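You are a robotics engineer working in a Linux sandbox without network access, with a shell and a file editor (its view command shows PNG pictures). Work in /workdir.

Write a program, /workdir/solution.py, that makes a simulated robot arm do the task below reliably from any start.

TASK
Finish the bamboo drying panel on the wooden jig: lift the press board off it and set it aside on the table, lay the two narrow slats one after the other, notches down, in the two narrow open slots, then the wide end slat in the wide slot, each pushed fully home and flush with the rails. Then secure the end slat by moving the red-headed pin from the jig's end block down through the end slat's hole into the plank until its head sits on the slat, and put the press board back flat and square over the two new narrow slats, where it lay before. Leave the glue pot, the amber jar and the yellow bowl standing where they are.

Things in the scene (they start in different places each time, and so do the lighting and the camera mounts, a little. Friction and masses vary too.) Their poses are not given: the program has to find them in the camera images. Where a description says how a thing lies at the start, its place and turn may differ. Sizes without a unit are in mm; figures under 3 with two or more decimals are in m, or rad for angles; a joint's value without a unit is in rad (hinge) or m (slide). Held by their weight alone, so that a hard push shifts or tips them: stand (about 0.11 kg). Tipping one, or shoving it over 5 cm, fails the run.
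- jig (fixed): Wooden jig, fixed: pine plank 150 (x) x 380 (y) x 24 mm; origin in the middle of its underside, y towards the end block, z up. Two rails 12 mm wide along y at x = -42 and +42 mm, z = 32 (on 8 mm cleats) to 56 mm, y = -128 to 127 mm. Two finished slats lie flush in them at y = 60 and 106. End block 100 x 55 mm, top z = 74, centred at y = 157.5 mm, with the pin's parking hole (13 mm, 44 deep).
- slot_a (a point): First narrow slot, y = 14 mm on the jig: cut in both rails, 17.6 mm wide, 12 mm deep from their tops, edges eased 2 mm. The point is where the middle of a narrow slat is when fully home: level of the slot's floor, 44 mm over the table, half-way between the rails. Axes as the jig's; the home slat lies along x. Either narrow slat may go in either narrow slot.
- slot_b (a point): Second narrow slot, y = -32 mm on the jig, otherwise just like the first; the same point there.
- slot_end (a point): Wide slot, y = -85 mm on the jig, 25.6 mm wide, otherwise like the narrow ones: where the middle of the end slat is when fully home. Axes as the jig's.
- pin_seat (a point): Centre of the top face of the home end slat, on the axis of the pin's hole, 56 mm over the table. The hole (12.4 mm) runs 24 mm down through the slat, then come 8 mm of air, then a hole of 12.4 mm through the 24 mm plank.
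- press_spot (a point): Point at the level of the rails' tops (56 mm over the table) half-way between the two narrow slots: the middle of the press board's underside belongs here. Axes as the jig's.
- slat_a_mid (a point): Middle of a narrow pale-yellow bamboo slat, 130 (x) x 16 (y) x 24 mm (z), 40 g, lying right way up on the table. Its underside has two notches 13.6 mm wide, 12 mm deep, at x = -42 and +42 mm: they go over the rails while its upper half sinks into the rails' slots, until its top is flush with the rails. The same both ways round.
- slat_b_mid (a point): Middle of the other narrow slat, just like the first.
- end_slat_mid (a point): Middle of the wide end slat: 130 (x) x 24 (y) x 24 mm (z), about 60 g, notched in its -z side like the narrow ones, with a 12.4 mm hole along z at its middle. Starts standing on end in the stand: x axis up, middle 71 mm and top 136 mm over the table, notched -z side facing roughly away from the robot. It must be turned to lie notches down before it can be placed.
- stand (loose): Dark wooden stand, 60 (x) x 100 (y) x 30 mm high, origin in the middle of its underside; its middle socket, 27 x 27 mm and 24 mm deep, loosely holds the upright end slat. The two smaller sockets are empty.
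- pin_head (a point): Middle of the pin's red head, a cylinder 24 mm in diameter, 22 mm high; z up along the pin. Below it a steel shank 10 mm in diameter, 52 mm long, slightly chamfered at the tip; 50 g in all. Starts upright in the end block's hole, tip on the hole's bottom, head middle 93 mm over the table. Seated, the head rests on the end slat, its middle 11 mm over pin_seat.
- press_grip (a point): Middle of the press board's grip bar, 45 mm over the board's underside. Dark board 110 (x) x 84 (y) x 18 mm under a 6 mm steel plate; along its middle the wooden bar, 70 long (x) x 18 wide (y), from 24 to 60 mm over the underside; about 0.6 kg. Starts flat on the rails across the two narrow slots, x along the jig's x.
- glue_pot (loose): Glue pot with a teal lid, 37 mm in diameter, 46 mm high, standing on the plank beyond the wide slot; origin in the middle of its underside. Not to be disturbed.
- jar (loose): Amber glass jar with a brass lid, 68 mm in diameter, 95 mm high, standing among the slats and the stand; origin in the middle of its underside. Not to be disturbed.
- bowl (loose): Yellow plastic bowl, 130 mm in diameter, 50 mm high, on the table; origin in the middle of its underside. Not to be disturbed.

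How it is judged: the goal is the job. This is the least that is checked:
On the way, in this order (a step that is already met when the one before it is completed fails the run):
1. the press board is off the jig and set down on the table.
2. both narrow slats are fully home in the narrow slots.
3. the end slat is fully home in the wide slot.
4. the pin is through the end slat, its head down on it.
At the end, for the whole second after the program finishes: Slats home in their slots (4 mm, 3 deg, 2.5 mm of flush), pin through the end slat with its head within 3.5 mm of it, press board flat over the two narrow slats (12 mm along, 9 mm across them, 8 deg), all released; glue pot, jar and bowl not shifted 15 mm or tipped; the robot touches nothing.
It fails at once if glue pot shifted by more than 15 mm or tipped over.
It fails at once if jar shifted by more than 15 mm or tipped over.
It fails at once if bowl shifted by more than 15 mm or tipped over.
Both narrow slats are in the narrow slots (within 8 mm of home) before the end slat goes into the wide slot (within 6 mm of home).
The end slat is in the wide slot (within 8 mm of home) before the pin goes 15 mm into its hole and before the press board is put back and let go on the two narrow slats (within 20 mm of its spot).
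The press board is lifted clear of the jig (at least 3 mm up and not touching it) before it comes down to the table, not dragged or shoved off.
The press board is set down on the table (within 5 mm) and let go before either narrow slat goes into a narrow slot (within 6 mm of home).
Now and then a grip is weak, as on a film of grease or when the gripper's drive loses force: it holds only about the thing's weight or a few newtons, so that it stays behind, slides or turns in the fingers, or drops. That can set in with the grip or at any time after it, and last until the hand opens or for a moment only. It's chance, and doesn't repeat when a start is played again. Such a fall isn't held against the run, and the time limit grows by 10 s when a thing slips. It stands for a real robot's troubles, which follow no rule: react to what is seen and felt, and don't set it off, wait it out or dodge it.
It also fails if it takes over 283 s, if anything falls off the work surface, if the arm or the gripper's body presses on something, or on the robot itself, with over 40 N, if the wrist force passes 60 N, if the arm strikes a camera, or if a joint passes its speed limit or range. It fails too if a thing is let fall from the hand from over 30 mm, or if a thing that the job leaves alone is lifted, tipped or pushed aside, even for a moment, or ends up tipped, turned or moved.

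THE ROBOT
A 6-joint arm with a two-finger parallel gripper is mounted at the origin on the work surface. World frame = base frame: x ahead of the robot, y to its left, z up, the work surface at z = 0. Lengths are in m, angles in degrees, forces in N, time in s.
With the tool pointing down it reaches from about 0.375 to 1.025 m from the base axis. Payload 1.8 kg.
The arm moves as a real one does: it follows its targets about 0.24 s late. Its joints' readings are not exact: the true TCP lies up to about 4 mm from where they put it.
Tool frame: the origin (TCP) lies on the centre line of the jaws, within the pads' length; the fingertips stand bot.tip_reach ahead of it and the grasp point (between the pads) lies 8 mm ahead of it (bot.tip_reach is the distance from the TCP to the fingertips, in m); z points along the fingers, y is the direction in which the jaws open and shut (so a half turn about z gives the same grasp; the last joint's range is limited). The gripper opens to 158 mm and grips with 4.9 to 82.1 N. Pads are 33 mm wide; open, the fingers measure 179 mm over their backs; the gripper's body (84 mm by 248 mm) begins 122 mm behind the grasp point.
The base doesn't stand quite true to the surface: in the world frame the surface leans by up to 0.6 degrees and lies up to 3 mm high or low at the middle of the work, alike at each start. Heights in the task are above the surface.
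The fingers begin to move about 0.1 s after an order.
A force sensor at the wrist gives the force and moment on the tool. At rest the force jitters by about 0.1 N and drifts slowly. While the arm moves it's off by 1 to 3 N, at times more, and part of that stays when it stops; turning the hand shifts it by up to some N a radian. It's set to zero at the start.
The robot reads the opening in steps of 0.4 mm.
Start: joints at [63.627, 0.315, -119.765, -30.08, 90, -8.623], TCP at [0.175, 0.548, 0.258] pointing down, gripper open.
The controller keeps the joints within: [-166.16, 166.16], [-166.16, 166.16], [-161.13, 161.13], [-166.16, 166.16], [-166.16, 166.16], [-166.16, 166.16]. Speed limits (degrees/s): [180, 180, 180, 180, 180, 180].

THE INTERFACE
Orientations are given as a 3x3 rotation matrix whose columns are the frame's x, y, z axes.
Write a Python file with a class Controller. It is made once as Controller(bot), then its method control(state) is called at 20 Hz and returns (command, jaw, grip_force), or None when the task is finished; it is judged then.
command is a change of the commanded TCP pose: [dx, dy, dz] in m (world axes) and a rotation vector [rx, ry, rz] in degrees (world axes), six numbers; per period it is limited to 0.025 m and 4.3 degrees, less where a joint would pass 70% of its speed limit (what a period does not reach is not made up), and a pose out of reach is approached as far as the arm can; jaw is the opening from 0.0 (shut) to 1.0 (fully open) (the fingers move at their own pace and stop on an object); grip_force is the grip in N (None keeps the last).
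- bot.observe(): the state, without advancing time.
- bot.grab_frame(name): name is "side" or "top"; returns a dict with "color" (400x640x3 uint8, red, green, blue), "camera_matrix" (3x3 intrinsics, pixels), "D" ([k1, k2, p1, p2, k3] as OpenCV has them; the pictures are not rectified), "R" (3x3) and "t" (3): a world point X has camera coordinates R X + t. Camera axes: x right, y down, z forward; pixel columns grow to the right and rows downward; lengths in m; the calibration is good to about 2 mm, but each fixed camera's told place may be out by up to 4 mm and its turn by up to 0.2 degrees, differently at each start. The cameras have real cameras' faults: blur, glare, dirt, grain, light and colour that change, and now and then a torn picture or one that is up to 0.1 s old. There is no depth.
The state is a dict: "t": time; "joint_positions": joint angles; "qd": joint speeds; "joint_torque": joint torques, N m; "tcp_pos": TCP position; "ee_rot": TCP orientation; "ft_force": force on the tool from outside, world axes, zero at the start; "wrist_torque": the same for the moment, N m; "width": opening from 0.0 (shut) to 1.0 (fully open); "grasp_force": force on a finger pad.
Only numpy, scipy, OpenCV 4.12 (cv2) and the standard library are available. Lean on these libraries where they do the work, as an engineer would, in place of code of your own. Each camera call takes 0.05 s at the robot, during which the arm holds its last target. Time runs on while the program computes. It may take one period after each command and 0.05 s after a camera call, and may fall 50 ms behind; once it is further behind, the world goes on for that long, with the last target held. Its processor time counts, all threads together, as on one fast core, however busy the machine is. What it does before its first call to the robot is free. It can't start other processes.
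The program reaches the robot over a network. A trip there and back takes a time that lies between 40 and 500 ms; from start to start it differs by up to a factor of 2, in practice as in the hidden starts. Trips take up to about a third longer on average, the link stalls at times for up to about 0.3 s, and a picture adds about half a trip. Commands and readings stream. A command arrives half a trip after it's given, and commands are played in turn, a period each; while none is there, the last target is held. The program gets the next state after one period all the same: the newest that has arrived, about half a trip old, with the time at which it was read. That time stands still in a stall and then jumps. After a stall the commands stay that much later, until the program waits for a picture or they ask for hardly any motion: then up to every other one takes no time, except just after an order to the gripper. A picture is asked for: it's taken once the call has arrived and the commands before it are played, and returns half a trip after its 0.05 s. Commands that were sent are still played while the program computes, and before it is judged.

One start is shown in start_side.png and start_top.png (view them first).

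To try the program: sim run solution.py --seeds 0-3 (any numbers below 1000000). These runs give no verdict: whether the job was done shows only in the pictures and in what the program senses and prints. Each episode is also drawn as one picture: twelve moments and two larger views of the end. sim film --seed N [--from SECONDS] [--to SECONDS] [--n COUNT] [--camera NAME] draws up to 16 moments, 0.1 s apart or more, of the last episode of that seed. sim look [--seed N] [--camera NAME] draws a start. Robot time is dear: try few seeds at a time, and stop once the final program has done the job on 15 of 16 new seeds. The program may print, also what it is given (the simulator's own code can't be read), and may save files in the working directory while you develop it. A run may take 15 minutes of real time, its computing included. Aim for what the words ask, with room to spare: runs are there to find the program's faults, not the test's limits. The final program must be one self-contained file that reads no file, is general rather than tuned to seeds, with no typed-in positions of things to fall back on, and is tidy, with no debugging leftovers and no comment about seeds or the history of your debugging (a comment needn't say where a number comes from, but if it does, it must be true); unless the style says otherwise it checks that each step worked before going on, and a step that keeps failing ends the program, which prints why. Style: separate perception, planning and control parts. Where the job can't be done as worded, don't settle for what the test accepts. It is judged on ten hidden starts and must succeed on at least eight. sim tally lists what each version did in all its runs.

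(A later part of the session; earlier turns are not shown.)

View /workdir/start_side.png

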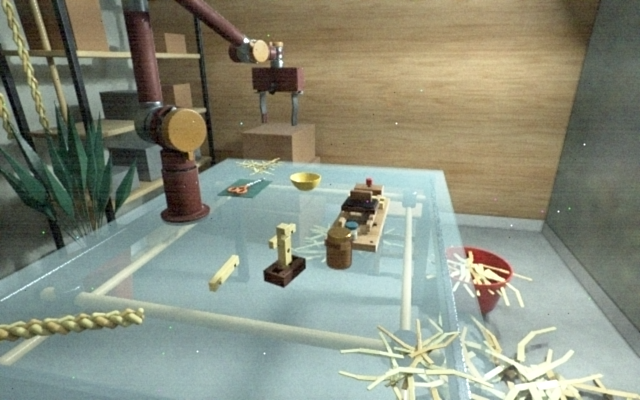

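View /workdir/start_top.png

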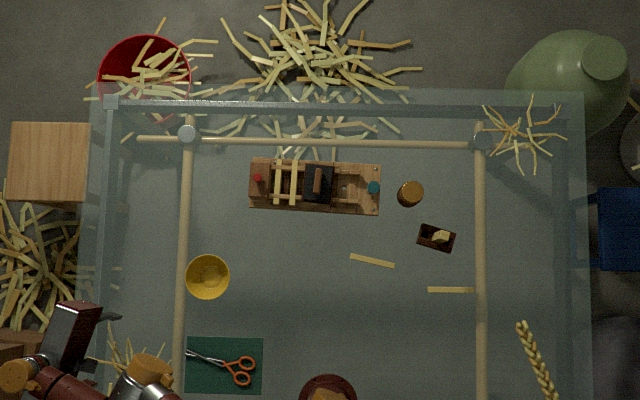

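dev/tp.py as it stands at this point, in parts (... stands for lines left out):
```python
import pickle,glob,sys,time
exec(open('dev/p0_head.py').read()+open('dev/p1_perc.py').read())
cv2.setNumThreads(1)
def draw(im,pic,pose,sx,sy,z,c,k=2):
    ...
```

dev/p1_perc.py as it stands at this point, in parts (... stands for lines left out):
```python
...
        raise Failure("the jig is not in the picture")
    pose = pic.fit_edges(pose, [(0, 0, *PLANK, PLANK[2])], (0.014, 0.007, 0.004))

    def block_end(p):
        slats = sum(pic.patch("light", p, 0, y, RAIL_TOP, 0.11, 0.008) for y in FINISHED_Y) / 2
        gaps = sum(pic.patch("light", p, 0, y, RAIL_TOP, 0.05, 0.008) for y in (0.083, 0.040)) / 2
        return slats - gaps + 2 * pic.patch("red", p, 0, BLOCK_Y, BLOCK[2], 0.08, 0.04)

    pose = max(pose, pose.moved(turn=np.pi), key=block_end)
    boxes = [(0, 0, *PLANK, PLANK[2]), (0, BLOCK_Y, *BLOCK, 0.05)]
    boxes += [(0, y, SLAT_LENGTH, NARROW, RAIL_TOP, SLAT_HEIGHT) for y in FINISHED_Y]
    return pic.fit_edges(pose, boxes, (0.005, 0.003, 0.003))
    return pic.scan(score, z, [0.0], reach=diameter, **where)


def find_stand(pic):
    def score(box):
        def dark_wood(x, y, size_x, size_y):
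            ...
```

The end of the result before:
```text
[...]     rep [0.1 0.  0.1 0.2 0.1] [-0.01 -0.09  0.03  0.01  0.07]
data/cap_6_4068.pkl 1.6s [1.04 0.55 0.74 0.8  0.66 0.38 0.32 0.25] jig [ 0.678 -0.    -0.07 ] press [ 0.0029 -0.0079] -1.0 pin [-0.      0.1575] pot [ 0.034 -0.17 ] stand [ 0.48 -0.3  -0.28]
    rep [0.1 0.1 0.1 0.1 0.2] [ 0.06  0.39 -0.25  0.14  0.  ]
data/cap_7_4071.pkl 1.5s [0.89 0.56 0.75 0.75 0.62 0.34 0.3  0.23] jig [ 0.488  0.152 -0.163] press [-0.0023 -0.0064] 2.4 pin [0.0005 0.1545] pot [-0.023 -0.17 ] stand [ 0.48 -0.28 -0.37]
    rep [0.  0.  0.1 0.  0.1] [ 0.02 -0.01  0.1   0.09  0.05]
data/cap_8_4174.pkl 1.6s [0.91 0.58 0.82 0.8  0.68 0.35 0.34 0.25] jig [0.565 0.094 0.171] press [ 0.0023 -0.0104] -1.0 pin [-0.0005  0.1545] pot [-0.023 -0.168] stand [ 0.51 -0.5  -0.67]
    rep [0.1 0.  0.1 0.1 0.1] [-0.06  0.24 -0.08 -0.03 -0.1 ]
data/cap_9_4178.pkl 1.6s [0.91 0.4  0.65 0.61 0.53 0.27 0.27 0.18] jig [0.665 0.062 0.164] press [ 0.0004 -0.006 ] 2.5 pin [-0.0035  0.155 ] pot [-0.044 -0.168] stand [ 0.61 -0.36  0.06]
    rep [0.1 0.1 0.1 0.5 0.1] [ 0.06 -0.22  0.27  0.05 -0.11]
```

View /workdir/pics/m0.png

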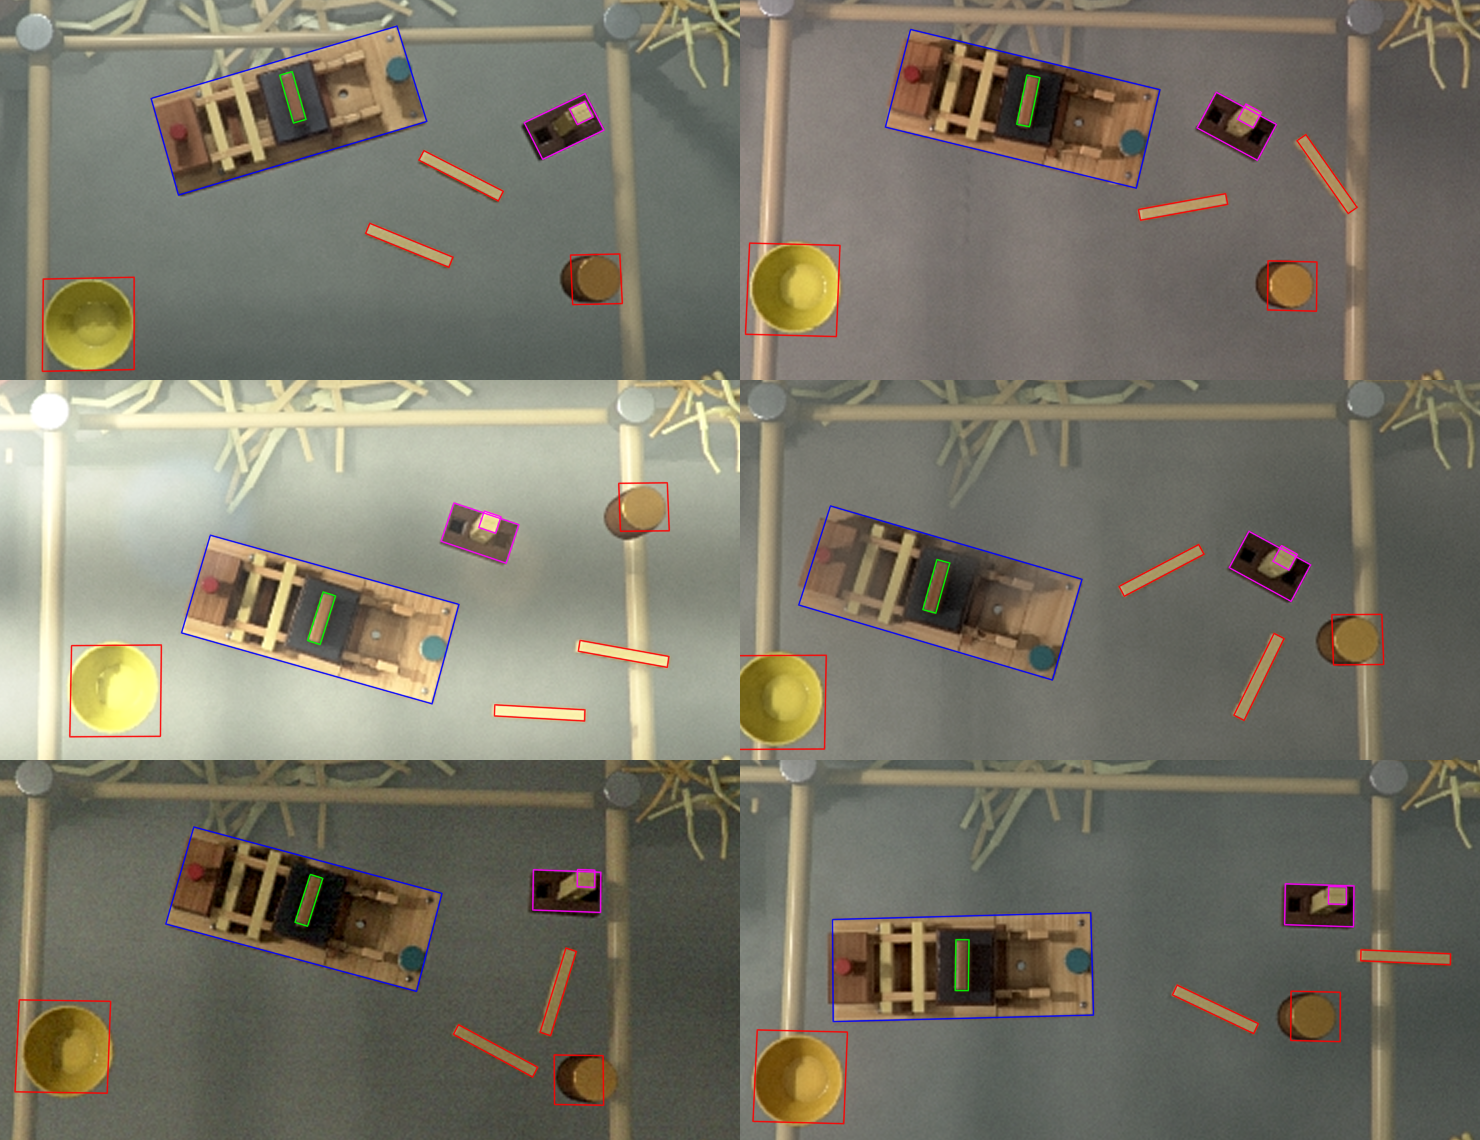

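```bash
cd /workdir; python3 - <<'E'
s=open('dev/p1_perc.py').read()
a=s.index("    def block_end(p):"); b=s.index("    boxes = [(0, 0, *PLANK, PLANK[2]), (0, BLOCK_Y")
s=s[:a]+'''    def block_end(p):
        pin_rating, pin = find_pin(pic, PIN_PARKED_Z + PIN_HEAD / 2, p.point(0, BLOCK_Y), 0.03)
        return pin_rating + find_pot(pic, p)[0], p.moved(0, p.local(pin.xy)[1] - BLOCK_Y)

    pose = max(block_end(pose), block_end(pose.moved(turn=np.pi)))[1]
'''+s[b:]
s=s.replace('''def find_stand(pic):''','''def find_pin(pic, top, near, within):
    return find_round(pic, {"red": 1.0, "yellow": -0.5}, PIN_DIAMETER, top,
                      middle=near[:2], half=(within, within))


def find_pot(pic, jig):
    return find_round(pic, {"red": -1.0, "yellow": -0.5}, *POT,
                      middle=jig.point(0, WIDE_SLOT_Y - 0.075)[:2], half=(0.07, 0.07))


def find_stand(pic):''')
open('dev/p1_perc.py','w').write(s)
E
python3 dev/tp.py | grep -A1 cap_5
cat > dev/ex_body.py <<'E'
import pickle
def down(yaw,tilt=0):
    R=np.array([[np.cos(yaw),np.sin(yaw),0],[np.sin(yaw),-np.cos(yaw),0],[0,0,-1.]])
    return R@Rotation.from_rotvec([0,tilt,0]).as_matrix()
class Controller:
    def __init__(s,bot):
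        s.bot=bot; s.g=s.run(); s.log=[]; s.jaw=1.;s.f=20; s.pos=None; s.tag=''; s.pics=[]
    def control(s,st):
        s.st=st
        if s.pos is None: s.pos=st['tcp_pos'].copy(); s.rot=st['ee_rot'].copy()
        p,r=s.pos.copy(),s.rot.copy()
        try: next(s.g)
        except StopIteration:
            pickle.dump((s.log,s.pics),open('/workdir/data/ex.pkl','wb')); return None
        s.log.append(dict(st,cp=s.pos.copy(),cr=s.rot.copy(),jaw=s.jaw,tag=s.tag))
        return np.r_[s.pos-p,np.degrees(Rotation.from_matrix(s.rot@r.T).as_rotvec())],s.jaw,s.f
    def wait(s,T):
        for i in range(int(T*20)): yield
    def move(s,p,R=None,v=.3,w=50):
        p0,R0=s.pos.copy(),s.rot.copy(); R=R0 if R is None else R
        rv=Rotation.from_matrix(R@R0.T).as_rotvec(); d=np.linalg.norm(p-p0)
        n=int(20*max(1.5*d/v,1.5*np.degrees(np.linalg.norm(rv))/w,np.sqrt(6*d/1.)))+1
        for i in range(1,n+1):
            u=i/n;u=u*u*(3-2*u); s.pos=p0+(p-p0)*u; s.rot=Rotation.from_rotvec(rv*u).as_matrix()@R0; yield
    def touch(s,v,th,mx):
        f0=s.st['ft_force'].copy(); p0=s.pos.copy()
        while np.linalg.norm(s.st['ft_force']-f0)<th and np.linalg.norm(s.pos-p0)<mx:
            s.pos=s.pos+np.array(v)/20; yield
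    def run(s):
        pic=Picture([s.bot.grab_frame('top') for i in range(3)]); jig=find_jig(pic); print(jig)
        s.tag='go'; s.jaw=0
        yield from s.move(jig.point(0,.06,.25),down(jig.yaw)); yield from s.wait(1)
        s.tag='go2'
        yield from s.move(jig.point(0,.06,.056+.019+.035)); yield from s.wait(1)
        s.pics+=[s.bot.grab_frame('side'),s.bot.grab_frame('top')]
        s.tag='go3'
        yield from s.move(jig.point(0,.075,.056+.019+.035))
        yield from s.move(jig.point(0,.068,.056+.019+.010)); yield from s.wait(1)
        s.tag='touch'
        yield from s.touch([0,0,-.004],3,.025); yield from s.wait(1.5)
        z=s.st['tcp_pos'][2]
        s.tag='up'
        yield from s.move(s.pos+[0,0,.035]); s.jaw=.085/.158
        yield from s.move(jig.point(0,BLOCK_Y,z+.07)); 
        yield from s.move(jig.point(0,BLOCK_Y,z+.008)); yield from s.wait(1)
        s.tag='gauge'; s.f=8
        for w in np.linspace(.085,.045,40):
            s.jaw=w/.158; yield
        yield from s.wait(1)
        s.tag='slide'
        d=s.st['ft_force']@jig.ey
        yield from s.move(s.pos+np.sign(d)*jig.ey*.002); yield from s.wait(1)
        s.tag='open'; s.jaw=.085/.158;yield from s.wait(1)
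        s.tag='kin'
        yield from s.move(s.pos+[0,0,.2]); yield from s.wait(.7)
        yield from s.move(np.array([.6,-.3,.25]),down(.3,np.pi/4)); yield from s.wait(1)
        s.pics+=[s.bot.grab_frame('side'),s.bot.grab_frame('top')]
        yield from s.move(np.array([.45,-.1,.2]),down(0,-np.pi/4)); yield from s.wait(1)
        yield from s.move(np.array([.7,-.3,.25]),down(np.pi/2,0)); yield from s.wait(1)
        s.pics+=[s.bot.grab_frame('side'),s.bot.grab_frame('top')]
E
cat dev/p0_head.py dev/p1_perc.py dev/ex_body.py > dev/ex.py; sim run dev/ex.py --seeds 1
```

```text
data/cap_5_2152.pkl 1.5s [0.79 0.5  0.74 0.79 0.69 0.36 0.31 0.23] jig [ 0.529  0.228 -0.254] press [ 0.0005 -0.0105] -1.8 pin [0.0008 0.1546] pot [-0.001 -0.167] stand [ 0.7  -0.16 -0.03]
    rep [0.  0.1 0.1 0.2 0.1] [ 0.01 -0.08  0.03  0.01  0.07]
seed 1: ran (40.68 s, 0.53 s of it while the program computed)
  peaks (forces smoothed over 0.04 s; joint_speed as a share of its limit): {'wrist_N': 43.92, 'joint_speed': 1.05}
  printed:
    Pose(x=np.float64(0.6411731125744161), y=np.float64(0.07003537903506153), yaw=np.float64(0.2688586784258498))
seed 1 drawn, picture: /workdir/pics/film_13_1.png
1 run
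```

View /workdir/pics/film_13_1.png

```bash
cd /workdir; ls data; cat > dev/lg.py <<'E'
import pickle,numpy as np,cv2
from scipy.spatial.transform import Rotation
np.set_printoptions(suppress=True,precision=2,linewidth=200)
L,P=pickle.load(open('data/ex.pkl','rb'))
for i,l in enumerate(L):
    if l['tag'] in('touch','gauge','slide') and i%2==0 or i%8==0:
        print(i,l['tag'],'%.2f'%l['t'],l['cp']*1e3,(l['tcp_pos']-l['cp'])*1e3,np.degrees(Rotation.from_matrix(l['ee_rot']@l['cr'].T).as_rotvec()),l['ft_force'],'%.1f %.1f %.1f'%(l['jaw']*158,l['width']*158,l['grasp_force']), l['joint_positions'].round() if l['tag']=='kin' else '')
cv2.imwrite('pics/z0.png',np.vstack([np.hstack([p['color'] for p in P[i:i+2]]) for i in (0,2,4)])[:,:,::-1])
E
python3 dev/lg.py
```

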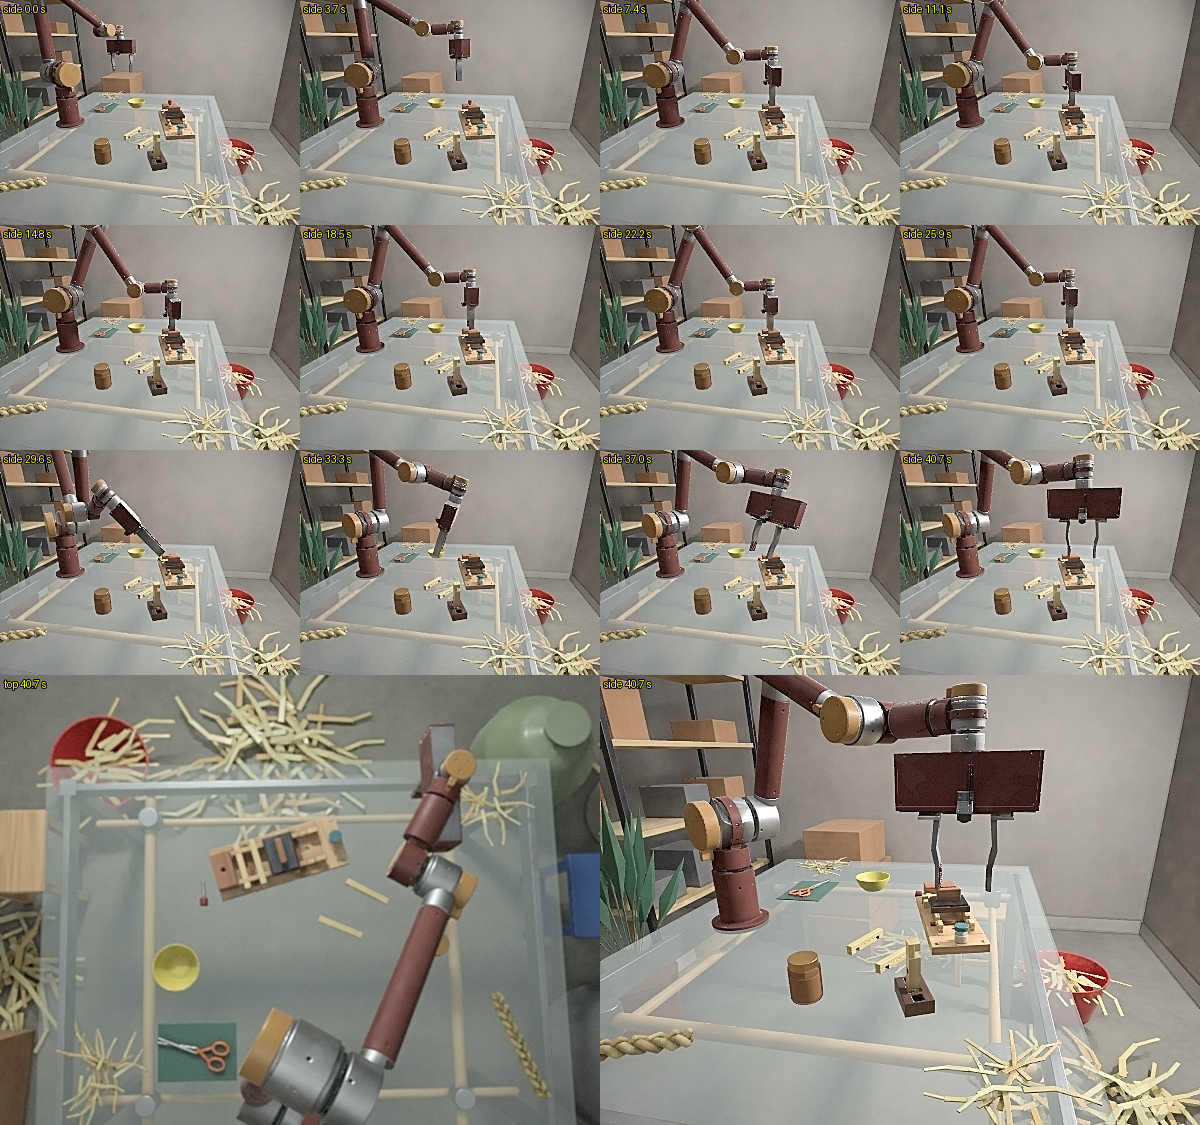

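```text
cap_0_1122.pkl
cap_10_6055.pkl
cap_11_6137.pkl
cap_1_1121.pkl
cap_2_2156.pkl
cap_3_2153.pkl
cap_4_2154.pkl
cap_5_2152.pkl
cap_6_4068.pkl
cap_7_4071.pkl
cap_8_4174.pkl
cap_9_4178.pkl
ex.pkl
0 go 0.00 [174.73 545.51 256.05] [-0.35  0.32  0.  ] [-0.    0.    0.04] [0. 0. 0.] 0.0 158.1 0.0 
8 go 1.52 [200.13 521.97 255.71] [-25.46  23.88   1.45] [0.1  0.01 3.2 ] [-0.98  0.45 -0.09] 0.0 115.6 0.0 
16 go 1.92 [257.48 468.8  254.94] [-58.59  57.16   2.76] [ 0.31 -0.15  7.48] [-0.47  0.45  0.94] 0.0 4.8 0.0 
24 go 2.32 [335.18 396.77 253.9 ] [-81.25  78.97   3.19] [ 0.31 -0.2  10.4 ] [0.34 0.18 0.75] 0.0 0.4 0.0 
32 go 2.73 [421.59 316.66 252.74] [-90.21  87.67   3.51] [ 0.27 -0.27 11.54] [-1.36 -2.5   1.35] 0.0 0.4 0.0 
40 go 3.12 [505.1  239.25 251.61] [-91.19  84.35   2.71] [ 0.16 -0.27 11.27] [-3.12 -2.42  0.54] 0.0 0.4 0.0 
48 go 3.52 [574.08 175.3  250.69] [-78.41  72.81   3.12] [ 0.1  -0.35  9.64] [-7.09 -1.7   0.3 ] 0.0 0.4 0.0 
56 go 3.92 [616.91 135.6  250.11] [-51.12  47.07   2.58] [ 0.03 -0.35  6.32] [-6.97 -0.78 -2.  ] 0.0 0.4 0.0 
64 go 4.33 [625.24 127.88 250.  ] [-9.89 12.92  2.28] [ 0.04 -0.63  1.53] [-4.85 -1.27  0.04] 0.0 0.4 0.0 
72 go 4.72 [625.24 127.88 250.  ] [0.45 2.49 1.57] [ 0.03 -0.43  0.1 ] [-5.61 -0.79  0.14] 0.0 0.4 0.0 
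80 go 5.12 [625.24 127.88 250.  ] [0.86 1.87 1.5 ] [ 0.03 -0.4   0.01] [-5.7  -0.71  0.11] 0.0 0.4 0.0 
88 go2 5.53 [625.24 127.88 206.99] [ 0.95  1.74 44.37] [ 0.03 -0.39  0.  ] [-5.66 -0.73  0.45] 0.0 0.4 0.0 
96 go2 5.92 [625.24 127.88 126.  ] [ 2.05  1.83 85.91] [ 0.03 -0.35  0.  ] [-6.58 -0.21 -0.84] 0.0 0.4 0.0 
104 go2 6.33 [625.24 127.88 110.  ] [ 1.56  1.77 23.81] [ 0.02 -0.14 -0.  ] [-6.36 -1.06 -1.65] 0.0 0.4 0.0 
112 go2 6.72 [625.24 127.88 110.  ] [1.73 1.82 3.16] [ 0.04 -0.45  0.  ] [-5.96 -1.17  0.28] 0.0 0.4 0.0 
120 go2 7.12 [625.24 127.88 110.  ] [1.06 1.75 1.72] [ 0.03 -0.41  0.  ] [-5.63 -0.65  0.31] 0.0 0.4 0.0 
128 go3 8.00 [621.54 141.29 106.09] [  4.41 -11.56   5.23] [ 0.05 -0.38 -0.22] [-5.73 -0.76  0.45] 0.0 0.4 0.0 
136 go3 8.40 [623.11 135.59  85.  ] [ 0.95  5.22 21.11] [ 0.08 -0.56 -0.1 ] [-5.12 -0.75  1.2 ] 0.0 0.4 0.0 
144 go3 8.80 [623.11 135.59  85.  ] [0.32 4.9  2.41] [ 0.05 -0.39  0.2 ] [-5.53 -1.01 -0.05] 0.0 0.4 0.0 
152 go3 9.20 [623.11 135.59  85.  ] [0.91 2.25 1.65] [ 0.06 -0.41  0.02] [-5.52 -0.74  0.2 ] 0.0 0.4 0.0 
156 touch 9.40 [623.11 135.59  84.6 ] [0.94 1.83 1.91] [ 0.06 -0.4  -0.01] [-5.71 -0.67 -0.05] 0.0 0.4 0.0 
158 touch 9.49 [623.11 135.59  84.2 ] [0.93 1.79 2.29] [ 0.06 -0.39 -0.01] [-5.69 -0.6  -0.  ] 0.0 0.4 0.0 
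160 touch 9.60 [623.11 135.59  83.8 ] [0.92 1.77 2.66] [ 0.06 -0.39 -0.01] [-5.67 -0.64  0.17] 0.0 0.4 0.0 
162 touch 9.70 [623.11 135.59  83.4 ] [0.83 1.76 2.84] [ 0.06 -0.37 -0.01] [-5.53 -0.73  0.3 ] 0.0 0.4 0.0 
164 touch 9.80 [623.11 135.59  83.  ] [0.93 1.78 2.98] [ 0.06 -0.4  -0.01] [-5.77 -0.84  0.46] 0.0 0.4 0.0 
166 touch 9.89 [623.11 135.59  82.6 ] [1.   1.78 3.12] [ 0.06 -0.4  -0.01] [-5.63 -0.85  0.17] 0.0 0.4 0.0 
168 touch 9.99 [623.11 135.59  82.2 ] [0.91 1.76 3.05] [ 0.06 -0.39 -0.01] [-5.87 -0.75 -0.16] 0.0 0.4 0.0 
170 touch 10.10 [623.11 135.59  81.8 ] [0.92 1.78 3.04] [ 0.06 -0.39 -0.01] [-5.54 -0.75  0.01] 0.0 0.4 0.0 
172 touch 10.20 [623.11 135.59  81.4 ] [0.93 1.78 3.06] [ 0.06 -0.39 -0.01] [-5.54 -0.77  0.37] 0.0 0.4 0.0 
174 touch 10.30 [623.11 135.59  81.  ] [0.92 1.77 3.05] [ 0.06 -0.39 -0.01] [-5.37 -1.01  0.12] 0.0 0.4 0.0 
176 touch 10.39 [623.11 135.59  80.6 ] [0.92 1.77 3.09] [ 0.06 -0.39 -0.01] [-5.6  -0.83  0.05] 0.0 0.4 0.0 
178 touch 10.50 [623.11 135.59  80.2 ] [0.92 1.77 3.06] [ 0.06 -0.39 -0.01] [-5.45 -0.79  0.1 ] 0.0 0.4 0.0 
180 touch 10.60 [623.11 135.59  79.8 ] [0.93 1.77 3.06] [ 0.06 -0.39 -0.01] [-5.34 -0.77  0.06] 0.0 0.4 0.0 
182 touch 10.70 [623.11 135.59  79.4 ] [0.92 1.77 3.06] [ 0.06 -0.39 -0.01] [-5.64 -0.85  0.27] 0.0 0.4 0.0 
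184 touch 10.79 [623.11 135.59  79.  ] [0.92 1.77 3.09] [ 0.06 -0.39 -0.01] [-5.66 -0.64  0.16] 0.0 0.4 0.0 
186 touch 10.89 [623.11 135.59  78.6 ] [0.92 1.77 3.09] [ 0.06 -0.39 -0.01] [-5.55 -0.69  0.06] 0.0 0.4 0.0 
188 touch 10.99 [623.11 135.59  78.2 ] [0.92 1.77 3.09] [ 0.06 -0.39 -0.01] [-5.43 -0.91  0.13] 0.0 0.4 0.0 
190 touch 11.09 [623.11 135.59  77.8 ] [0.92 1.77 3.09] [ 0.06 -0.39 -0.01] [-5.72 -0.94  0.17] 0.0 0.4 0.0 
192 touch 11.19 [623.11 135.59  77.4 ] [0.93 1.77 3.1 ] [ 0.06 -0.39 -0.01] [-5.7  -0.67  0.23] 0.0 0.4 0.0 
194 touch 11.30 [623.11 135.59  77.  ] [0.92 1.77 3.06] [ 0.06 -0.39 -0.01] [-5.74 -0.7   0.04] 0.0 0.4 0.0 
196 touch 11.40 [623.11 135.59  76.6 ] [0.93 1.77 3.06] [ 0.06 -0.39 -0.01] [-5.41 -0.87 -0.06] 0.0 0.4 0.0 
198 touch 11.50 [623.11 135.59  76.2 ] [0.92 1.77 3.06] [ 0.06 -0.39 -0.01] [-5.64 -0.93  0.04] 0.0 0.4 0.0 
200 touch 11.60 [623.11 135.59  75.8 ] [0.92 1.65 3.05] [ 0.04 -0.39 -0.01] [-5.82 -0.71  0.11] 0.0 0.4 0.0 
202 touch 11.69 [623.11 135.59  75.4 ] [0.92 1.66 3.08] [ 0.04 -0.39 -0.01] [-5.74 -0.86 -0.13] 0.0 0.4 0.0 
204 touch 11.80 [623.11 135.59  75.  ] [0.93 1.64 3.06] [ 0.04 -0.39 -0.01] [-5.57 -0.77  0.03] 0.0 0.4 0.0 
206 touch 11.90 [623.11 135.59  74.6 ] [0.93 1.67 3.06] [ 0.04 -0.39 -0.01] [-5.72 -0.71  0.32] 0.0 0.4 0.0 
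208 touch 12.00 [623.11 135.59  74.2 ] [0.93 1.64 3.05] [ 0.04 -0.39 -0.01] [-5.36 -1.19 -0.07] 0.0 0.4 0.0 
210 touch 12.09 [623.11 135.59  73.8 ] [0.93 1.65 3.09] [ 0.04 -0.39 -0.01] [-5.43 -0.89 -0.09] 0.0 0.4 0.0 
212 touch 12.20 [623.11 135.59  73.4 ] [0.93 1.66 3.06] [ 0.04 -0.39 -0.01] [-5.57 -0.69  0.14] 0.0 0.4 0.0 
214 touch 12.30 [623.11 135.59  73.  ] [0.93 1.66 3.06] [ 0.04 -0.39 -0.01] [-5.56 -0.76  0.3 ] 0.0 0.4 0.0 
216 touch 12.40 [623.11 135.59  72.6 ] [0.93 1.65 3.06] [ 0.04 -0.39 -0.01] [-5.64 -1.03  0.35] 0.0 0.4 0.0 
218 touch 12.49 [623.11 135.59  72.2 ] [0.93 1.65 3.09] [ 0.04 -0.39 -0.01] [-5.84 -0.82  0.45] 0.0 0.4 0.0 
220 touch 12.60 [623.11 135.59  71.8 ] [0.92 1.66 3.06] [ 0.04 -0.39 -0.01] [-5.72 -0.68  0.42] 0.0 0.4 0.0 
222 touch 12.69 [623.11 135.59  71.4 ] [0.94 1.65 3.09] [ 0.04 -0.39 -0.01] [-5.85 -0.67  0.57] 0.0 0.4 0.0 
224 touch 12.79 [623.11 135.59  71.  ] [0.93 1.65 3.1 ] [ 0.04 -0.39 -0.01] [-5.82 -0.8   0.35] 0.0 0.4 0.0 
226 touch 12.90 [623.11 135.59  70.6 ] [0.93 1.65 3.06] [ 0.04 -0.39 -0.01] [-5.33 -0.65  0.26] 0.0 0.4 0.0 
228 touch 12.99 [623.11 135.59  70.2 ] [0.93 1.65 3.1 ] [ 0.04 -0.39 -0.01] [-5.43 -0.94  0.26] 0.0 0.4 0.0 
230 touch 13.10 [623.11 135.59  69.8 ] [0.93 1.65 3.05] [ 0.04 -0.39 -0.01] [-5.68 -0.67  0.22] 0.0 0.4 0.0 
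232 touch 13.19 [623.11 135.59  69.4 ] [0.92 1.66 3.09] [ 0.04 -0.39 -0.01] [-5.74 -0.75  0.18] 0.0 0.4 0.0 
234 touch 13.29 [623.11 135.59  69.  ] [0.92 1.65 3.09] [ 0.04 -0.39 -0.01] [-5.57 -0.58  0.23] 0.0 0.4 0.0 
236 touch 13.40 [623.11 135.59  68.6 ] [0.94 1.66 3.07] [ 0.04 -0.39 -0.01] [-5.6  -0.89  0.18] 0.0 0.4 0.0 
238 touch 13.50 [623.11 135.59  68.2 ] [0.93 1.66 3.07] [ 0.04 -0.39 -0.01] [-5.78 -0.74  0.26] 0.0 0.4 0.0 
240 touch 13.60 [623.11 135.59  67.8 ] [0.93 1.65 3.06] [ 0.04 -0.39 -0.01] [-5.65 -0.94  0.16] 0.0 0.4 0.0 
242 touch 13.69 [623.11 135.59  67.4 ] [0.93 1.65 3.09] [ 0.04 -0.39 -0.01] [-5.51 -0.88  0.02] 0.0 0.4 0.0 
244 touch 13.79 [623.11 135.59  67.  ] [0.93 1.65 3.1 ] [ 0.04 -0.39 -0.01] [-5.42 -0.78 -0.03] 0.0 0.4 0.0 
246 touch 13.89 [623.11 135.59  66.6 ] [0.93 1.66 3.09] [ 0.04 -0.39 -0.01] [-5.52 -0.93 -0.08] 0.0 0.4 0.0 
248 touch 14.00 [623.11 135.59  66.2 ] [0.93 1.65 3.06] [ 0.04 -0.39 -0.01] [-5.6  -0.82  0.09] 0.0 0.4 0.0 
250 touch 14.09 [623.11 135.59  65.8 ] [0.93 1.65 3.09] [ 0.04 -0.39 -0.01] [-5.6  -0.73  0.23] 0.0 0.4 0.0 
252 touch 14.19 [623.11 135.59  65.4 ] [0.92 1.66 3.09] [ 0.04 -0.39 -0.01] [-5.38 -0.89  0.5 ] 0.0 0.4 0.0 
254 touch 14.30 [623.11 135.59  65.  ] [0.92 1.65 3.05] [ 0.04 -0.39 -0.01] [-5.62 -0.76  0.14] 0.0 0.4 0.0 
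256 touch 14.40 [623.11 135.59  64.6 ] [0.92 1.66 3.06] [ 0.04 -0.39 -0.01] [-5.7  -0.72  0.22] 0.0 0.4 0.0 
258 touch 14.50 [623.11 135.59  64.2 ] [0.93 1.66 3.06] [ 0.04 -0.39 -0.01] [-5.86 -0.49 -0.26] 0.0 0.4 0.0 
260 touch 14.60 [623.11 135.59  63.8 ] [0.92 1.65 3.06] [ 0.04 -0.39 -0.01] [-5.57 -0.63 -0.04] 0.0 0.4 0.0 
262 touch 14.70 [623.11 135.59  63.4 ] [0.92 1.66 3.06] [ 0.04 -0.39 -0.01] [-5.44 -0.74  0.09] 0.0 0.4 0.0 
264 touch 14.80 [623.11 135.59  63.  ] [0.93 1.66 3.06] [ 0.04 -0.39 -0.01] [-5.56 -0.78  0.05] 0.0 0.4 0.0 
266 touch 14.88 [623.11 135.59  62.6 ] [0.92 1.65 3.13] [ 0.04 -0.39 -0.01] [-5.54 -0.77  0.34] 0.0 0.4 0.0 
268 touch 15.00 [623.11 135.59  62.2 ] [0.93 1.65 3.06] [ 0.04 -0.39 -0.01] [-5.54 -0.95  0.29] 0.0 0.4 0.0 
270 touch 15.10 [623.11 135.59  61.8 ] [0.93 1.65 3.06] [ 0.04 -0.39 -0.01] [-5.71 -1.11  0.2 ] 0.0 0.4 0.0 
272 touch 15.19 [623.11 135.59  61.4 ] [0.93 1.65 3.09] [ 0.04 -0.39 -0.01] [-5.81 -1.   -0.08] 0.0 0.4 0.0 
274 touch 15.30 [623.11 135.59  61.  ] [0.92 1.64 3.05] [ 0.04 -0.39 -0.01] [-5.85 -0.66 -0.13] 0.0 0.4 0.0 
276 touch 15.39 [623.11 135.59  60.6 ] [0.92 1.66 3.09] [ 0.04 -0.39 -0.01] [-5.55 -0.94  0.2 ] 0.0 0.4 0.0 
278 touch 15.49 [623.11 135.59  60.2 ] [0.93 1.65 3.09] [ 0.04 -0.39 -0.01] [-5.62 -0.94  0.13] 0.0 0.4 0.0 
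280 touch 15.53 [623.11 135.59  60.  ] [0.93 1.66 3.12] [ 0.04 -0.39 -0.01] [-5.69 -0.76  0.05] 0.0 0.4 0.0 
282 touch 15.70 [623.11 135.59  60.  ] [0.93 1.65 2.46] [ 0.04 -0.39 -0.01] [-5.74 -1.1  -0.18] 0.0 0.4 0.0 
284 touch 15.80 [623.11 135.59  60.  ] [0.9  1.65 2.09] [ 0.04 -0.39 -0.01] [-5.66 -0.82 -0.2 ] 0.0 0.4 0.0 
286 touch 15.89 [623.11 135.59  60.  ] [0.92 1.66 1.82] [ 0.04 -0.39 -0.01] [-5.78 -0.81 -0.12] 0.0 0.4 0.0 
288 touch 15.99 [623.11 135.59  60.  ] [0.89 1.64 1.58] [ 0.04 -0.39 -0.01] [-5.76 -0.93  0.  ] 0.0 0.4 0.0 
290 touch 16.10 [623.11 135.59  60.  ] [0.92 1.66 1.51] [ 0.04 -0.39 -0.01] [-5.8 -0.9  0.1] 0.0 0.4 0.0 
292 touch 16.20 [623.11 135.59  60.  ] [0.92 1.66 1.49] [ 0.04 -0.39 -0.01] [-5.95 -0.85  0.06] 0.0 0.4 0.0 
294 touch 16.29 [623.11 135.59  60.  ] [0.94 1.66 1.48] [ 0.04 -0.39 -0.01] [-5.76 -0.82  0.14] 0.0 0.4 0.0 
296 touch 16.39 [623.11 135.59  60.  ] [0.94 1.67 1.48] [ 0.04 -0.39 -0.01] [-5.85 -0.8   0.06] 0.0 0.4 0.0 
298 touch 16.50 [623.11 135.59  60.  ] [0.94 1.65 1.48] [ 0.04 -0.4  -0.01] [-5.81 -0.89  0.09] 0.0 0.4 0.0 
300 touch 16.60 [623.11 135.59  60.  ] [0.94 1.66 1.48] [ 0.04 -0.4  -0.01] [-5.82 -0.86  0.04] 0.0 0.4 0.0 
302 touch 16.70 [623.11 135.59  60.  ] [0.94 1.66 1.48] [ 0.04 -0.4  -0.01] [-5.95 -0.85  0.1 ] 0.0 0.4 0.0 
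304 touch 16.78 [623.11 135.59  60.  ] [0.95 1.65 1.48] [ 0.04 -0.4  -0.01] [-5.92 -0.87  0.06] 0.0 0.4 0.0 
306 touch 16.90 [623.11 135.59  60.  ] [0.94 1.66 1.47] [ 0.04 -0.39 -0.01] [-5.77 -0.85  0.08] 0.0 0.4 0.0 
308 touch 17.00 [623.11 135.59  60.  ] [0.94 1.66 1.48] [ 0.04 -0.39 -0.01] [-5.84 -0.81  0.17] 0.0 0.4 0.0 
312 up 17.20 [623.11 135.59  67.56] [ 0.93  1.66 -6.09] [ 0.04 -0.39 -0.01] [-5.79 -0.93  0.08] 0.0 0.4 0.0 
320 up 17.60 [622.84 136.56  95.41] [ -0.9    0.59 -27.24] [ 0.02 -0.15 -0.01] [-5.95 -0.48 -0.27] 85.0 0.4 0.0 
328 up 18.00 [609.01 186.78 116.64] [ 13.52 -47.34 -20.65] [-0.01 -0.33 -0.07] [-5.52 -1.97 -0.28] 85.0 42.8 0.0 
336 up 18.40 [599.34 221.88 130.43] [ 14.91 -65.4  -13.97] [-4.45 -0.76 -1.  ] [  6.57 -38.24 -11.84] 85.0 84.6 18.9 
344 up 18.79 [599.34 221.88  83.48] [ 1.71  0.65 47.2 ] [ 0.2  -0.47  0.09] [-7.34 -3.06 -0.7 ] 85.0 84.2 0.0 
352 up 19.19 [599.34 221.88  69.48] [ 0.77  2.11 17.82] [ 0.05 -0.27  0.03] [-5.74 -2.76 -0.72] 85.0 84.9 0.0 
360 up 19.59 [599.34 221.88  69.48] [1.15 2.57 2.6 ] [ 0.08 -0.44  0.05] [-5.68 -1.23 -0.04] 85.0 84.9 0.0 
368 up 20.00 [599.34 221.88  69.48] [0.72 2.53 1.62] [ 0.05 -0.41  0.07] [-5.78 -0.6   0.01] 85.0 84.9 0.0 
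370 gauge 20.09 [599.34 221.88  69.48] [0.77 2.29 1.56] [ 0.04 -0.4   0.05] [-5.64 -1.   -0.13] 84.0 84.9 0.0 
372 gauge 20.20 [599.34 221.88  69.48] [0.68 2.46 1.51] [ 0.05 -0.4   0.06] [-5.81 -0.54  0.18] 81.9 84.9 0.0 
374 gauge 20.30 [599.34 221.88  69.48] [0.71 2.34 1.47] [ 0.04 -0.4   0.06] [-5.7  -0.94 -0.21] 79.9 84.9 0.0 
376 gauge 20.38 [599.34 221.88  69.48] [0.66 2.43 1.46] [ 0.04 -0.39  0.06] [-5.56 -0.83  0.04] 77.8 84.2 0.0 
378 gauge 20.49 [599.34 221.88  69.48] [0.69 2.38 1.47] [ 0.04 -0.39  0.06] [-5.55 -0.8  -0.17] 75.8 82.0 0.0 
380 gauge 20.59 [599.34 221.88  69.48] [0.92 1.54 1.43] [-0.07 -0.42  0.03] [-4.97 -2.92 -0.39] 73.7 80.1 0.3 
382 gauge 20.70 [599.34 221.88  69.48] [1.21 0.53 1.36] [-0.24 -0.45  0.02] [-2.87 -3.32 -1.72] 71.7 77.9 1.5 
384 gauge 20.80 [599.34 221.88  69.48] [ 1.47 -0.42  1.27] [-0.4  -0.48  0.01] [-1.76 -4.76 -3.42] 69.6 75.7 2.3 
386 gauge 20.89 [599.34 221.88  69.48] [ 1.72 -1.28  1.21] [-0.53 -0.51 -0.01] [-0.91 -6.14 -4.46] 67.6 73.9 3.0 
388 gauge 20.99 [599.34 221.88  69.48] [ 1.98 -2.24  1.13] [-0.67 -0.54 -0.03] [ 0.74 -6.51 -5.42] 65.5 72.0 3.7 
390 gauge 21.08 [599.34 221.88  69.48] [ 2.22 -3.09  1.08] [-0.81 -0.57 -0.05] [ 1.62 -8.26 -6.08] 63.5 70.2 4.1 
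392 gauge 21.19 [599.34 221.88  69.48] [ 2.55 -4.15  1.04] [-0.91 -0.59 -0.09] [ 2.58 -8.41 -7.28] 61.4 67.6 4.8 
394 gauge 21.29 [599.34 221.88  69.48] [ 2.84 -5.11  1.  ] [-1.03 -0.61 -0.13] [ 3.86 -9.09 -7.73] 59.4 65.7 5.4 
396 gauge 21.39 [599.34 221.88  69.48] [ 3.13 -6.07  0.96] [-1.14 -0.64 -0.16] [  4.42 -10.33  -8.45] 57.3 63.5 6.0 
398 gauge 21.49 [599.34 221.88  69.48] [ 3.43 -7.02  0.93] [-1.25 -0.67 -0.2 ] [  5.07 -11.32  -9.61] 55.3 61.7 6.5 
400 gauge 21.60 [599.34 221.88  69.48] [ 3.75 -8.06  0.89] [-1.38 -0.71 -0.24] [  5.48 -12.56  -9.85] 53.2 59.5 7.2 
402 gauge 21.70 [599.34 221.88  69.48] [ 4.03 -9.01  0.86] [-1.5  -0.73 -0.27] [  6.8  -13.29 -10.19] 51.2 57.6 7.7 
404 gauge 21.80 [599.34 221.88  69.48] [ 4.28 -9.79  0.83] [-1.58 -0.75 -0.31] [  7.2  -13.93 -10.23] 49.1 55.8 8.3 
406 gauge 21.90 [599.34 221.88  69.48] [ 4.27 -9.78  0.83] [-1.57 -0.75 -0.31] [  6.91 -13.59 -10.2 ] 47.1 55.8 8.2 
408 gauge 22.00 [599.34 221.88  69.48] [ 4.28 -9.78  0.84] [-1.57 -0.75 -0.32] [  6.85 -13.59 -10.16] 45.0 55.8 8.2 
410 gauge 22.09 [599.34 221.88  69.48] [ 4.28 -9.79  0.83] [-1.57 -0.74 -0.32] [  6.78 -13.51 -10.14] 45.0 55.8 8.2 
412 gauge 22.20 [599.34 221.88  69.48] [ 4.27 -9.79  0.83] [-1.57 -0.74 -0.32] [  6.78 -13.6   -9.99] 45.0 55.8 8.2 
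414 gauge 22.30 [599.34 221.88  69.48] [ 4.27 -9.78  0.83] [-1.57 -0.74 -0.32] [  6.84 -13.52 -10.1 ] 45.0 55.8 8.2 
416 gauge 22.40 [599.34 221.88  69.48] [ 4.28 -9.79  0.84] [-1.57 -0.75 -0.32] [  6.75 -13.49 -10.15] 45.0 55.8 8.2 
418 gauge 22.50 [599.34 221.88  69.48] [ 4.28 -9.79  0.84] [-1.57 -0.75 -0.32] [  6.77 -13.53 -10.12] 45.0 55.8 8.2 
420 gauge 22.59 [599.34 221.88  69.48] [ 4.27 -9.79  0.83] [-1.57 -0.74 -0.32] [  6.84 -13.53 -10.05] 45.0 55.8 8.2 
422 gauge 22.70 [599.34 221.88  69.48] [ 4.27 -9.79  0.84] [-1.57 -0.74 -0.32] [  6.76 -13.62 -10.12] 45.0 55.8 8.2 
424 gauge 22.79 [599.34 221.88  69.48] [ 4.28 -9.79  0.84] [-1.57 -0.74 -0.32] [  6.89 -13.56 -10.12] 45.0 55.8 8.2 
426 gauge 22.90 [599.34 221.88  69.48] [ 4.27 -9.79  0.83] [-1.57 -0.74 -0.32] [  6.86 -13.53 -10.09] 45.0 55.8 8.1 
428 gauge 23.00 [599.34 221.88  69.48] [ 4.28 -9.79  0.83] [-1.57 -0.74 -0.32] [  6.77 -13.59 -10.11] 45.0 55.8 8.1 
430 slide 23.10 [599.73 220.45  69.48] [ 3.87 -8.36  0.83] [-1.57 -0.74 -0.32] [  6.79 -13.58 -10.12] 45.0 55.8 8.2 
432 slide 23.19 [599.87 219.95  69.48] [ 3.75 -7.85  0.84] [-1.57 -0.75 -0.32] [  6.8  -13.55 -10.13] 45.0 55.8 8.2 
434 slide 23.29 [599.87 219.95  69.48] [ 3.74 -7.86  0.83] [-1.57 -0.74 -0.32] [  6.85 -13.58 -10.08] 45.0 55.8 8.2 
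436 slide 23.40 [599.87 219.95  69.48] [ 3.78 -7.89  0.86] [-1.51 -0.73 -0.35] [  5.69 -12.94  -9.1 ] 45.0 55.8 8.1 
438 slide 23.49 [599.87 219.95  69.48] [ 3.8  -7.9   0.87] [-1.45 -0.72 -0.38] [  4.83 -12.22  -8.27] 45.0 55.8 8.1 
440 slide 23.58 [599.87 219.95  69.48] [ 3.82 -7.91  0.88] [-1.41 -0.71 -0.4 ] [  4.04 -11.48  -7.72] 45.0 55.8 8.1 
442 slide 23.69 [599.87 219.95  69.48] [ 3.82 -7.93  0.89] [-1.4  -0.71 -0.41] [  3.98 -11.31  -7.51] 45.0 55.8 8.1 
444 slide 23.80 [599.87 219.95  69.48] [ 3.82 -7.92  0.89] [-1.4  -0.71 -0.41] [  3.9  -11.31  -7.41] 45.0 55.8 8.1 
446 slide 23.89 [599.87 219.95  69.48] [ 3.82 -7.93  0.89] [-1.4  -0.7  -0.41] [  3.94 -11.32  -7.38] 45.0 55.8 8.1 
448 slide 23.99 [599.87 219.95  69.48] [ 3.83 -7.92  0.89] [-1.39 -0.71 -0.41] [  3.85 -11.27  -7.45] 45.0 55.8 8.1 
450 slide 24.09 [599.87 219.95  69.48] [ 3.82 -7.92  0.88] [-1.39 -0.7  -0.41] [  3.96 -11.24  -7.39] 45.0 55.8 8.1 
456 open 24.40 [599.87 219.95  69.48] [ 3.82 -7.93  0.88] [-1.39 -0.7  -0.41] [  3.99 -11.31  -7.42] 85.0 55.8 8.1 
464 open 24.79 [599.87 219.95  69.48] [1.08 0.75 0.63] [ 0.08 -0.33 -0.22] [-6.35  0.1   1.38] 85.0 84.9 1.5 
472 kin 25.20 [599.87 219.95  70.68] [ 0.91  0.8  -0.57] [-0.01 -0.34 -0.1 ] [-6.25 -0.23  0.67] 85.0 84.9 0.6 [  12.   26. -120.  -57.   90.   -3.]
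480 kin 25.60 [599.87 219.95 142.51] [  0.6    0.71 -68.42] [-0.01 -0.39 -0.05] [-5.28 -0.27 -1.31] 85.0 84.9 0.3 [  12.   26. -120.  -57.   90.   -3.]
488 kin 25.99 [599.87 219.95 243.18] [  -0.81    0.14 -102.75] [-0.1  -0.23 -0.04] [-7.04 -0.96 -0.19] 85.0 84.9 0.0 [  12.   18. -118.  -47.   90.   -3.]
496 kin 26.40 [599.87 219.95 269.48] [  0.33   0.36 -30.2 ] [-0.05 -0.49 -0.04] [-6.3  -1.46 -0.09] 85.0 84.9 0.0 [  12.    9. -113.  -33.   90.   -3.]
504 kin 26.80 [599.87 219.95 269.48] [ 0.01  0.72 -1.37] [-0.01 -0.28 -0.04] [-5.99 -1.03  0.14] 85.0 84.9 0.0 [  12.    7. -111.  -28.   90.   -3.]
512 kin 27.20 [599.87 206.94 268.99] [ 0.97 14.04  1.51] [-0.28  0.72 -0.09] [-5.6  -0.92 -0.07] 85.0 84.9 0.0 [  12.    7. -110.  -28.   90.   -3.]
520 kin 27.59 [599.89 141.45 266.54] [ 0.46 71.36  5.33] [-1.57  5.1   0.11] [-5.02  0.01 -0.11] 85.0 84.9 0.0 [  12.    6. -112.  -30.   90.   -4.]
528 kin 27.99 [599.91  39.75 262.73] [  1.21 110.85   6.27] [-2.5   8.56 -0.19] [-5.77 -0.36 -0.59] 85.0 84.9 0.0 [   5.    3. -119.  -39.   91.  -10.]
536 kin 28.35 [599.94 -76.71 258.37] [  2.18 140.37   7.77] [-3.16 11.03 -0.3 ] [-5.1  -1.5  -1.83] 85.0 84.9 0.0 [  -5.   -0. -128.  -51.   95.  -20.]
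544 kin 28.80 [ 599.97 -186.45  254.25] [  3.2  120.92  11.09] [-2.91  9.17 -0.32] [-6.35  0.61 -1.44] 85.0 84.9 0.0 [ -22.    1. -135.  -66.  105.  -35.]
552 kin 29.19 [ 599.99 -268.04  251.2 ] [ 2.28 94.49  9.16] [-2.47  7.2  -0.31] [-8.8  -0.94 -2.25] 85.0 84.9 0.0 [ -36.    6. -136.  -75.  117.  -48.]
560 kin 29.58 [ 600. -300.  250.] [ 0.01 44.37  4.37] [-1.2   3.31 -0.22] [-5.83 -2.04 -4.29] 85.0 84.9 0.0 [ -46.   12. -134.  -78.  126.  -56.]
568 kin 30.00 [ 600. -300.  250.] [0.65 4.86 1.53] [-0.04 -0.06 -0.08] [-7.01 -1.56 -4.06] 85.0 84.9 0.0 [ -50.   15. -132.  -79.  131.  -59.]
576 kin 30.40 [ 600. -300.  250.] [0.96 2.15 1.51] [ 0.06 -0.37 -0.02] [-7.39 -1.11 -3.89] 85.0 84.9 0.0 [ -51.   16. -132.  -79.  131.  -60.]
584 kin 31.27 [ 597.74 -296.98  249.25] [ 3.15 -1.22  2.2 ] [ 0.28 -1.73  0.16] [-7.41 -1.22 -3.79] 85.0 84.9 0.0 [ -51.   16. -132.  -79.  131.  -60.]
592 kin 31.68 [ 581.69 -275.59  243.9 ] [ 14.97 -22.43   5.27] [ 1.37 -9.44  1.06] [-7.36 -1.94 -4.69] 85.0 84.9 0.0 [ -50.   15. -132.  -77.  129.  -59.]
600 kin 32.07 [ 554.92 -239.89  234.97] [ 26.75 -34.81   9.05] [  2.53 -16.14   2.15] [-7.37 -1.67 -4.19] 85.0 84.9 0.0 [ -46.    9. -132.  -68.  120.  -56.]
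608 kin 32.48 [ 522.95 -197.27  224.32] [ 32.57 -40.45  10.33] [  3.18 -19.2    2.54] [-7.85 -0.87 -1.91] 85.0 84.9 0.0 [ -39.    3. -129.  -51.  106.  -49.]
616 kin 32.88 [ 491.33 -155.11  213.78] [ 32.56 -39.37  11.45] [  3.26 -19.38   2.42] [-7.02 -0.1   1.46] 85.0 84.9 0.0 [ -31.    2. -122.  -31.   93.  -39.]
624 kin 33.27 [ 465.6 -120.8  205.2] [ 28.36 -32.42  11.18] [  2.77 -16.69   1.91] [-2.86 -0.71  2.2 ] 85.0 84.9 0.0 [ -24.    5. -113.  -11.   84.  -27.]
632 kin 33.67 [ 451.29 -101.72  200.43] [ 16.57 -16.75   6.91] [ 1.66 -9.71  0.87] [-3.    1.62  2.16] 85.0 84.9 0.0 [ -19.   12. -105.    6.   80.  -17.]
640 kin 34.07 [ 450. -100.  200.] [ 3.68 -0.72  2.68] [ 0.36 -2.1  -0.08] [-2.74 -0.64  1.01] 85.0 84.9 0.0 [ -17.   16. -101.   15.   79.  -12.]
648 kin 34.48 [ 450. -100.  200.] [1.11 1.79 1.58] [-0.01 -0.5   0.01] [-2.8  -0.17  1.35] 85.0 84.9 0.0 [ -16.   17. -100.   16.   79.  -12.]
656 kin 34.87 [ 450.21 -100.16  200.04] [0.72 2.   1.41] [-0.07 -0.37 -0.03] [-2.83 -0.22  1.25] 85.0 84.9 0.0 [ -16.   17. -100.   16.   79.  -12.]
664 kin 35.27 [ 465.19 -112.15  203.04] [-14.09  13.37  -1.35] [-2.07  1.74 -4.86] [-3.1   0.03  1.13] 85.0 84.9 0.0 [ -16.   17. -100.   16.   79.  -12.]
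672 kin 35.67 [ 498.84 -139.07  209.77] [-32.63  28.35  -6.02] [ -4.44   4.44 -10.94] [-2.15 -0.35  1.28] 85.0 84.9 0.0 [ -16.   17. -100.   14.   77.  -18.]
680 kin 36.07 [ 544.04 -175.23  218.81] [-44.89  42.61 -11.58] [ -5.99   6.51 -14.88] [-2.08  0.91  0.5 ] 85.0 84.9 0.0 [ -16.   17. -100.    8.   75.  -31.]
688 kin 36.47 [ 593.69 -214.95  228.74] [-45.98  46.61 -10.35] [ -6.55   6.91 -16.57] [-1.45 -1.53  1.5 ] 85.0 84.9 0.0 [ -18.   16. -100.   -1.   73.  -50.]
696 kin 36.87 [ 640.67 -252.54  238.13] [-43.96  44.44  -6.52] [ -6.36   6.52 -15.79] [-0.1  -0.23  0.68] 85.0 84.9 0.0 [ -20.   16. -100.  -12.   75.  -72.]
704 kin 37.27 [ 677.87 -282.3   245.57] [-37.39  38.29  -7.8 ] [ -4.93   5.72 -12.55] [-0.06  0.6   1.21] 85.0 84.9 0.0 [-24.  18. -99. -20.  80. -93.]
712 kin 37.67 [ 698.19 -298.55  249.64] [-20.85  24.77  -5.06] [-2.64  3.51 -6.89] [1.36 1.46 0.3 ] 85.0 84.9 0.0 [ -27.   21.  -96.  -24.   86. -110.]
720 kin 38.07 [ 700. -300.  250.] [-2.11  9.37 -1.41] [-0.04  0.81 -0.7 ] [ 0.54  2.03 -0.7 ] 85.0 84.9 0.0 [ -29.   23.  -93.  -25.   90. -118.]
728 kin 38.48 [ 700. -300.  250.] [0.59 2.21 1.21] [ 0.37  0.01 -0.01] [1.4  1.3  0.06] 85.0 84.9 0.0 [ -30.   23.  -93.  -25.   90. -120.]
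```

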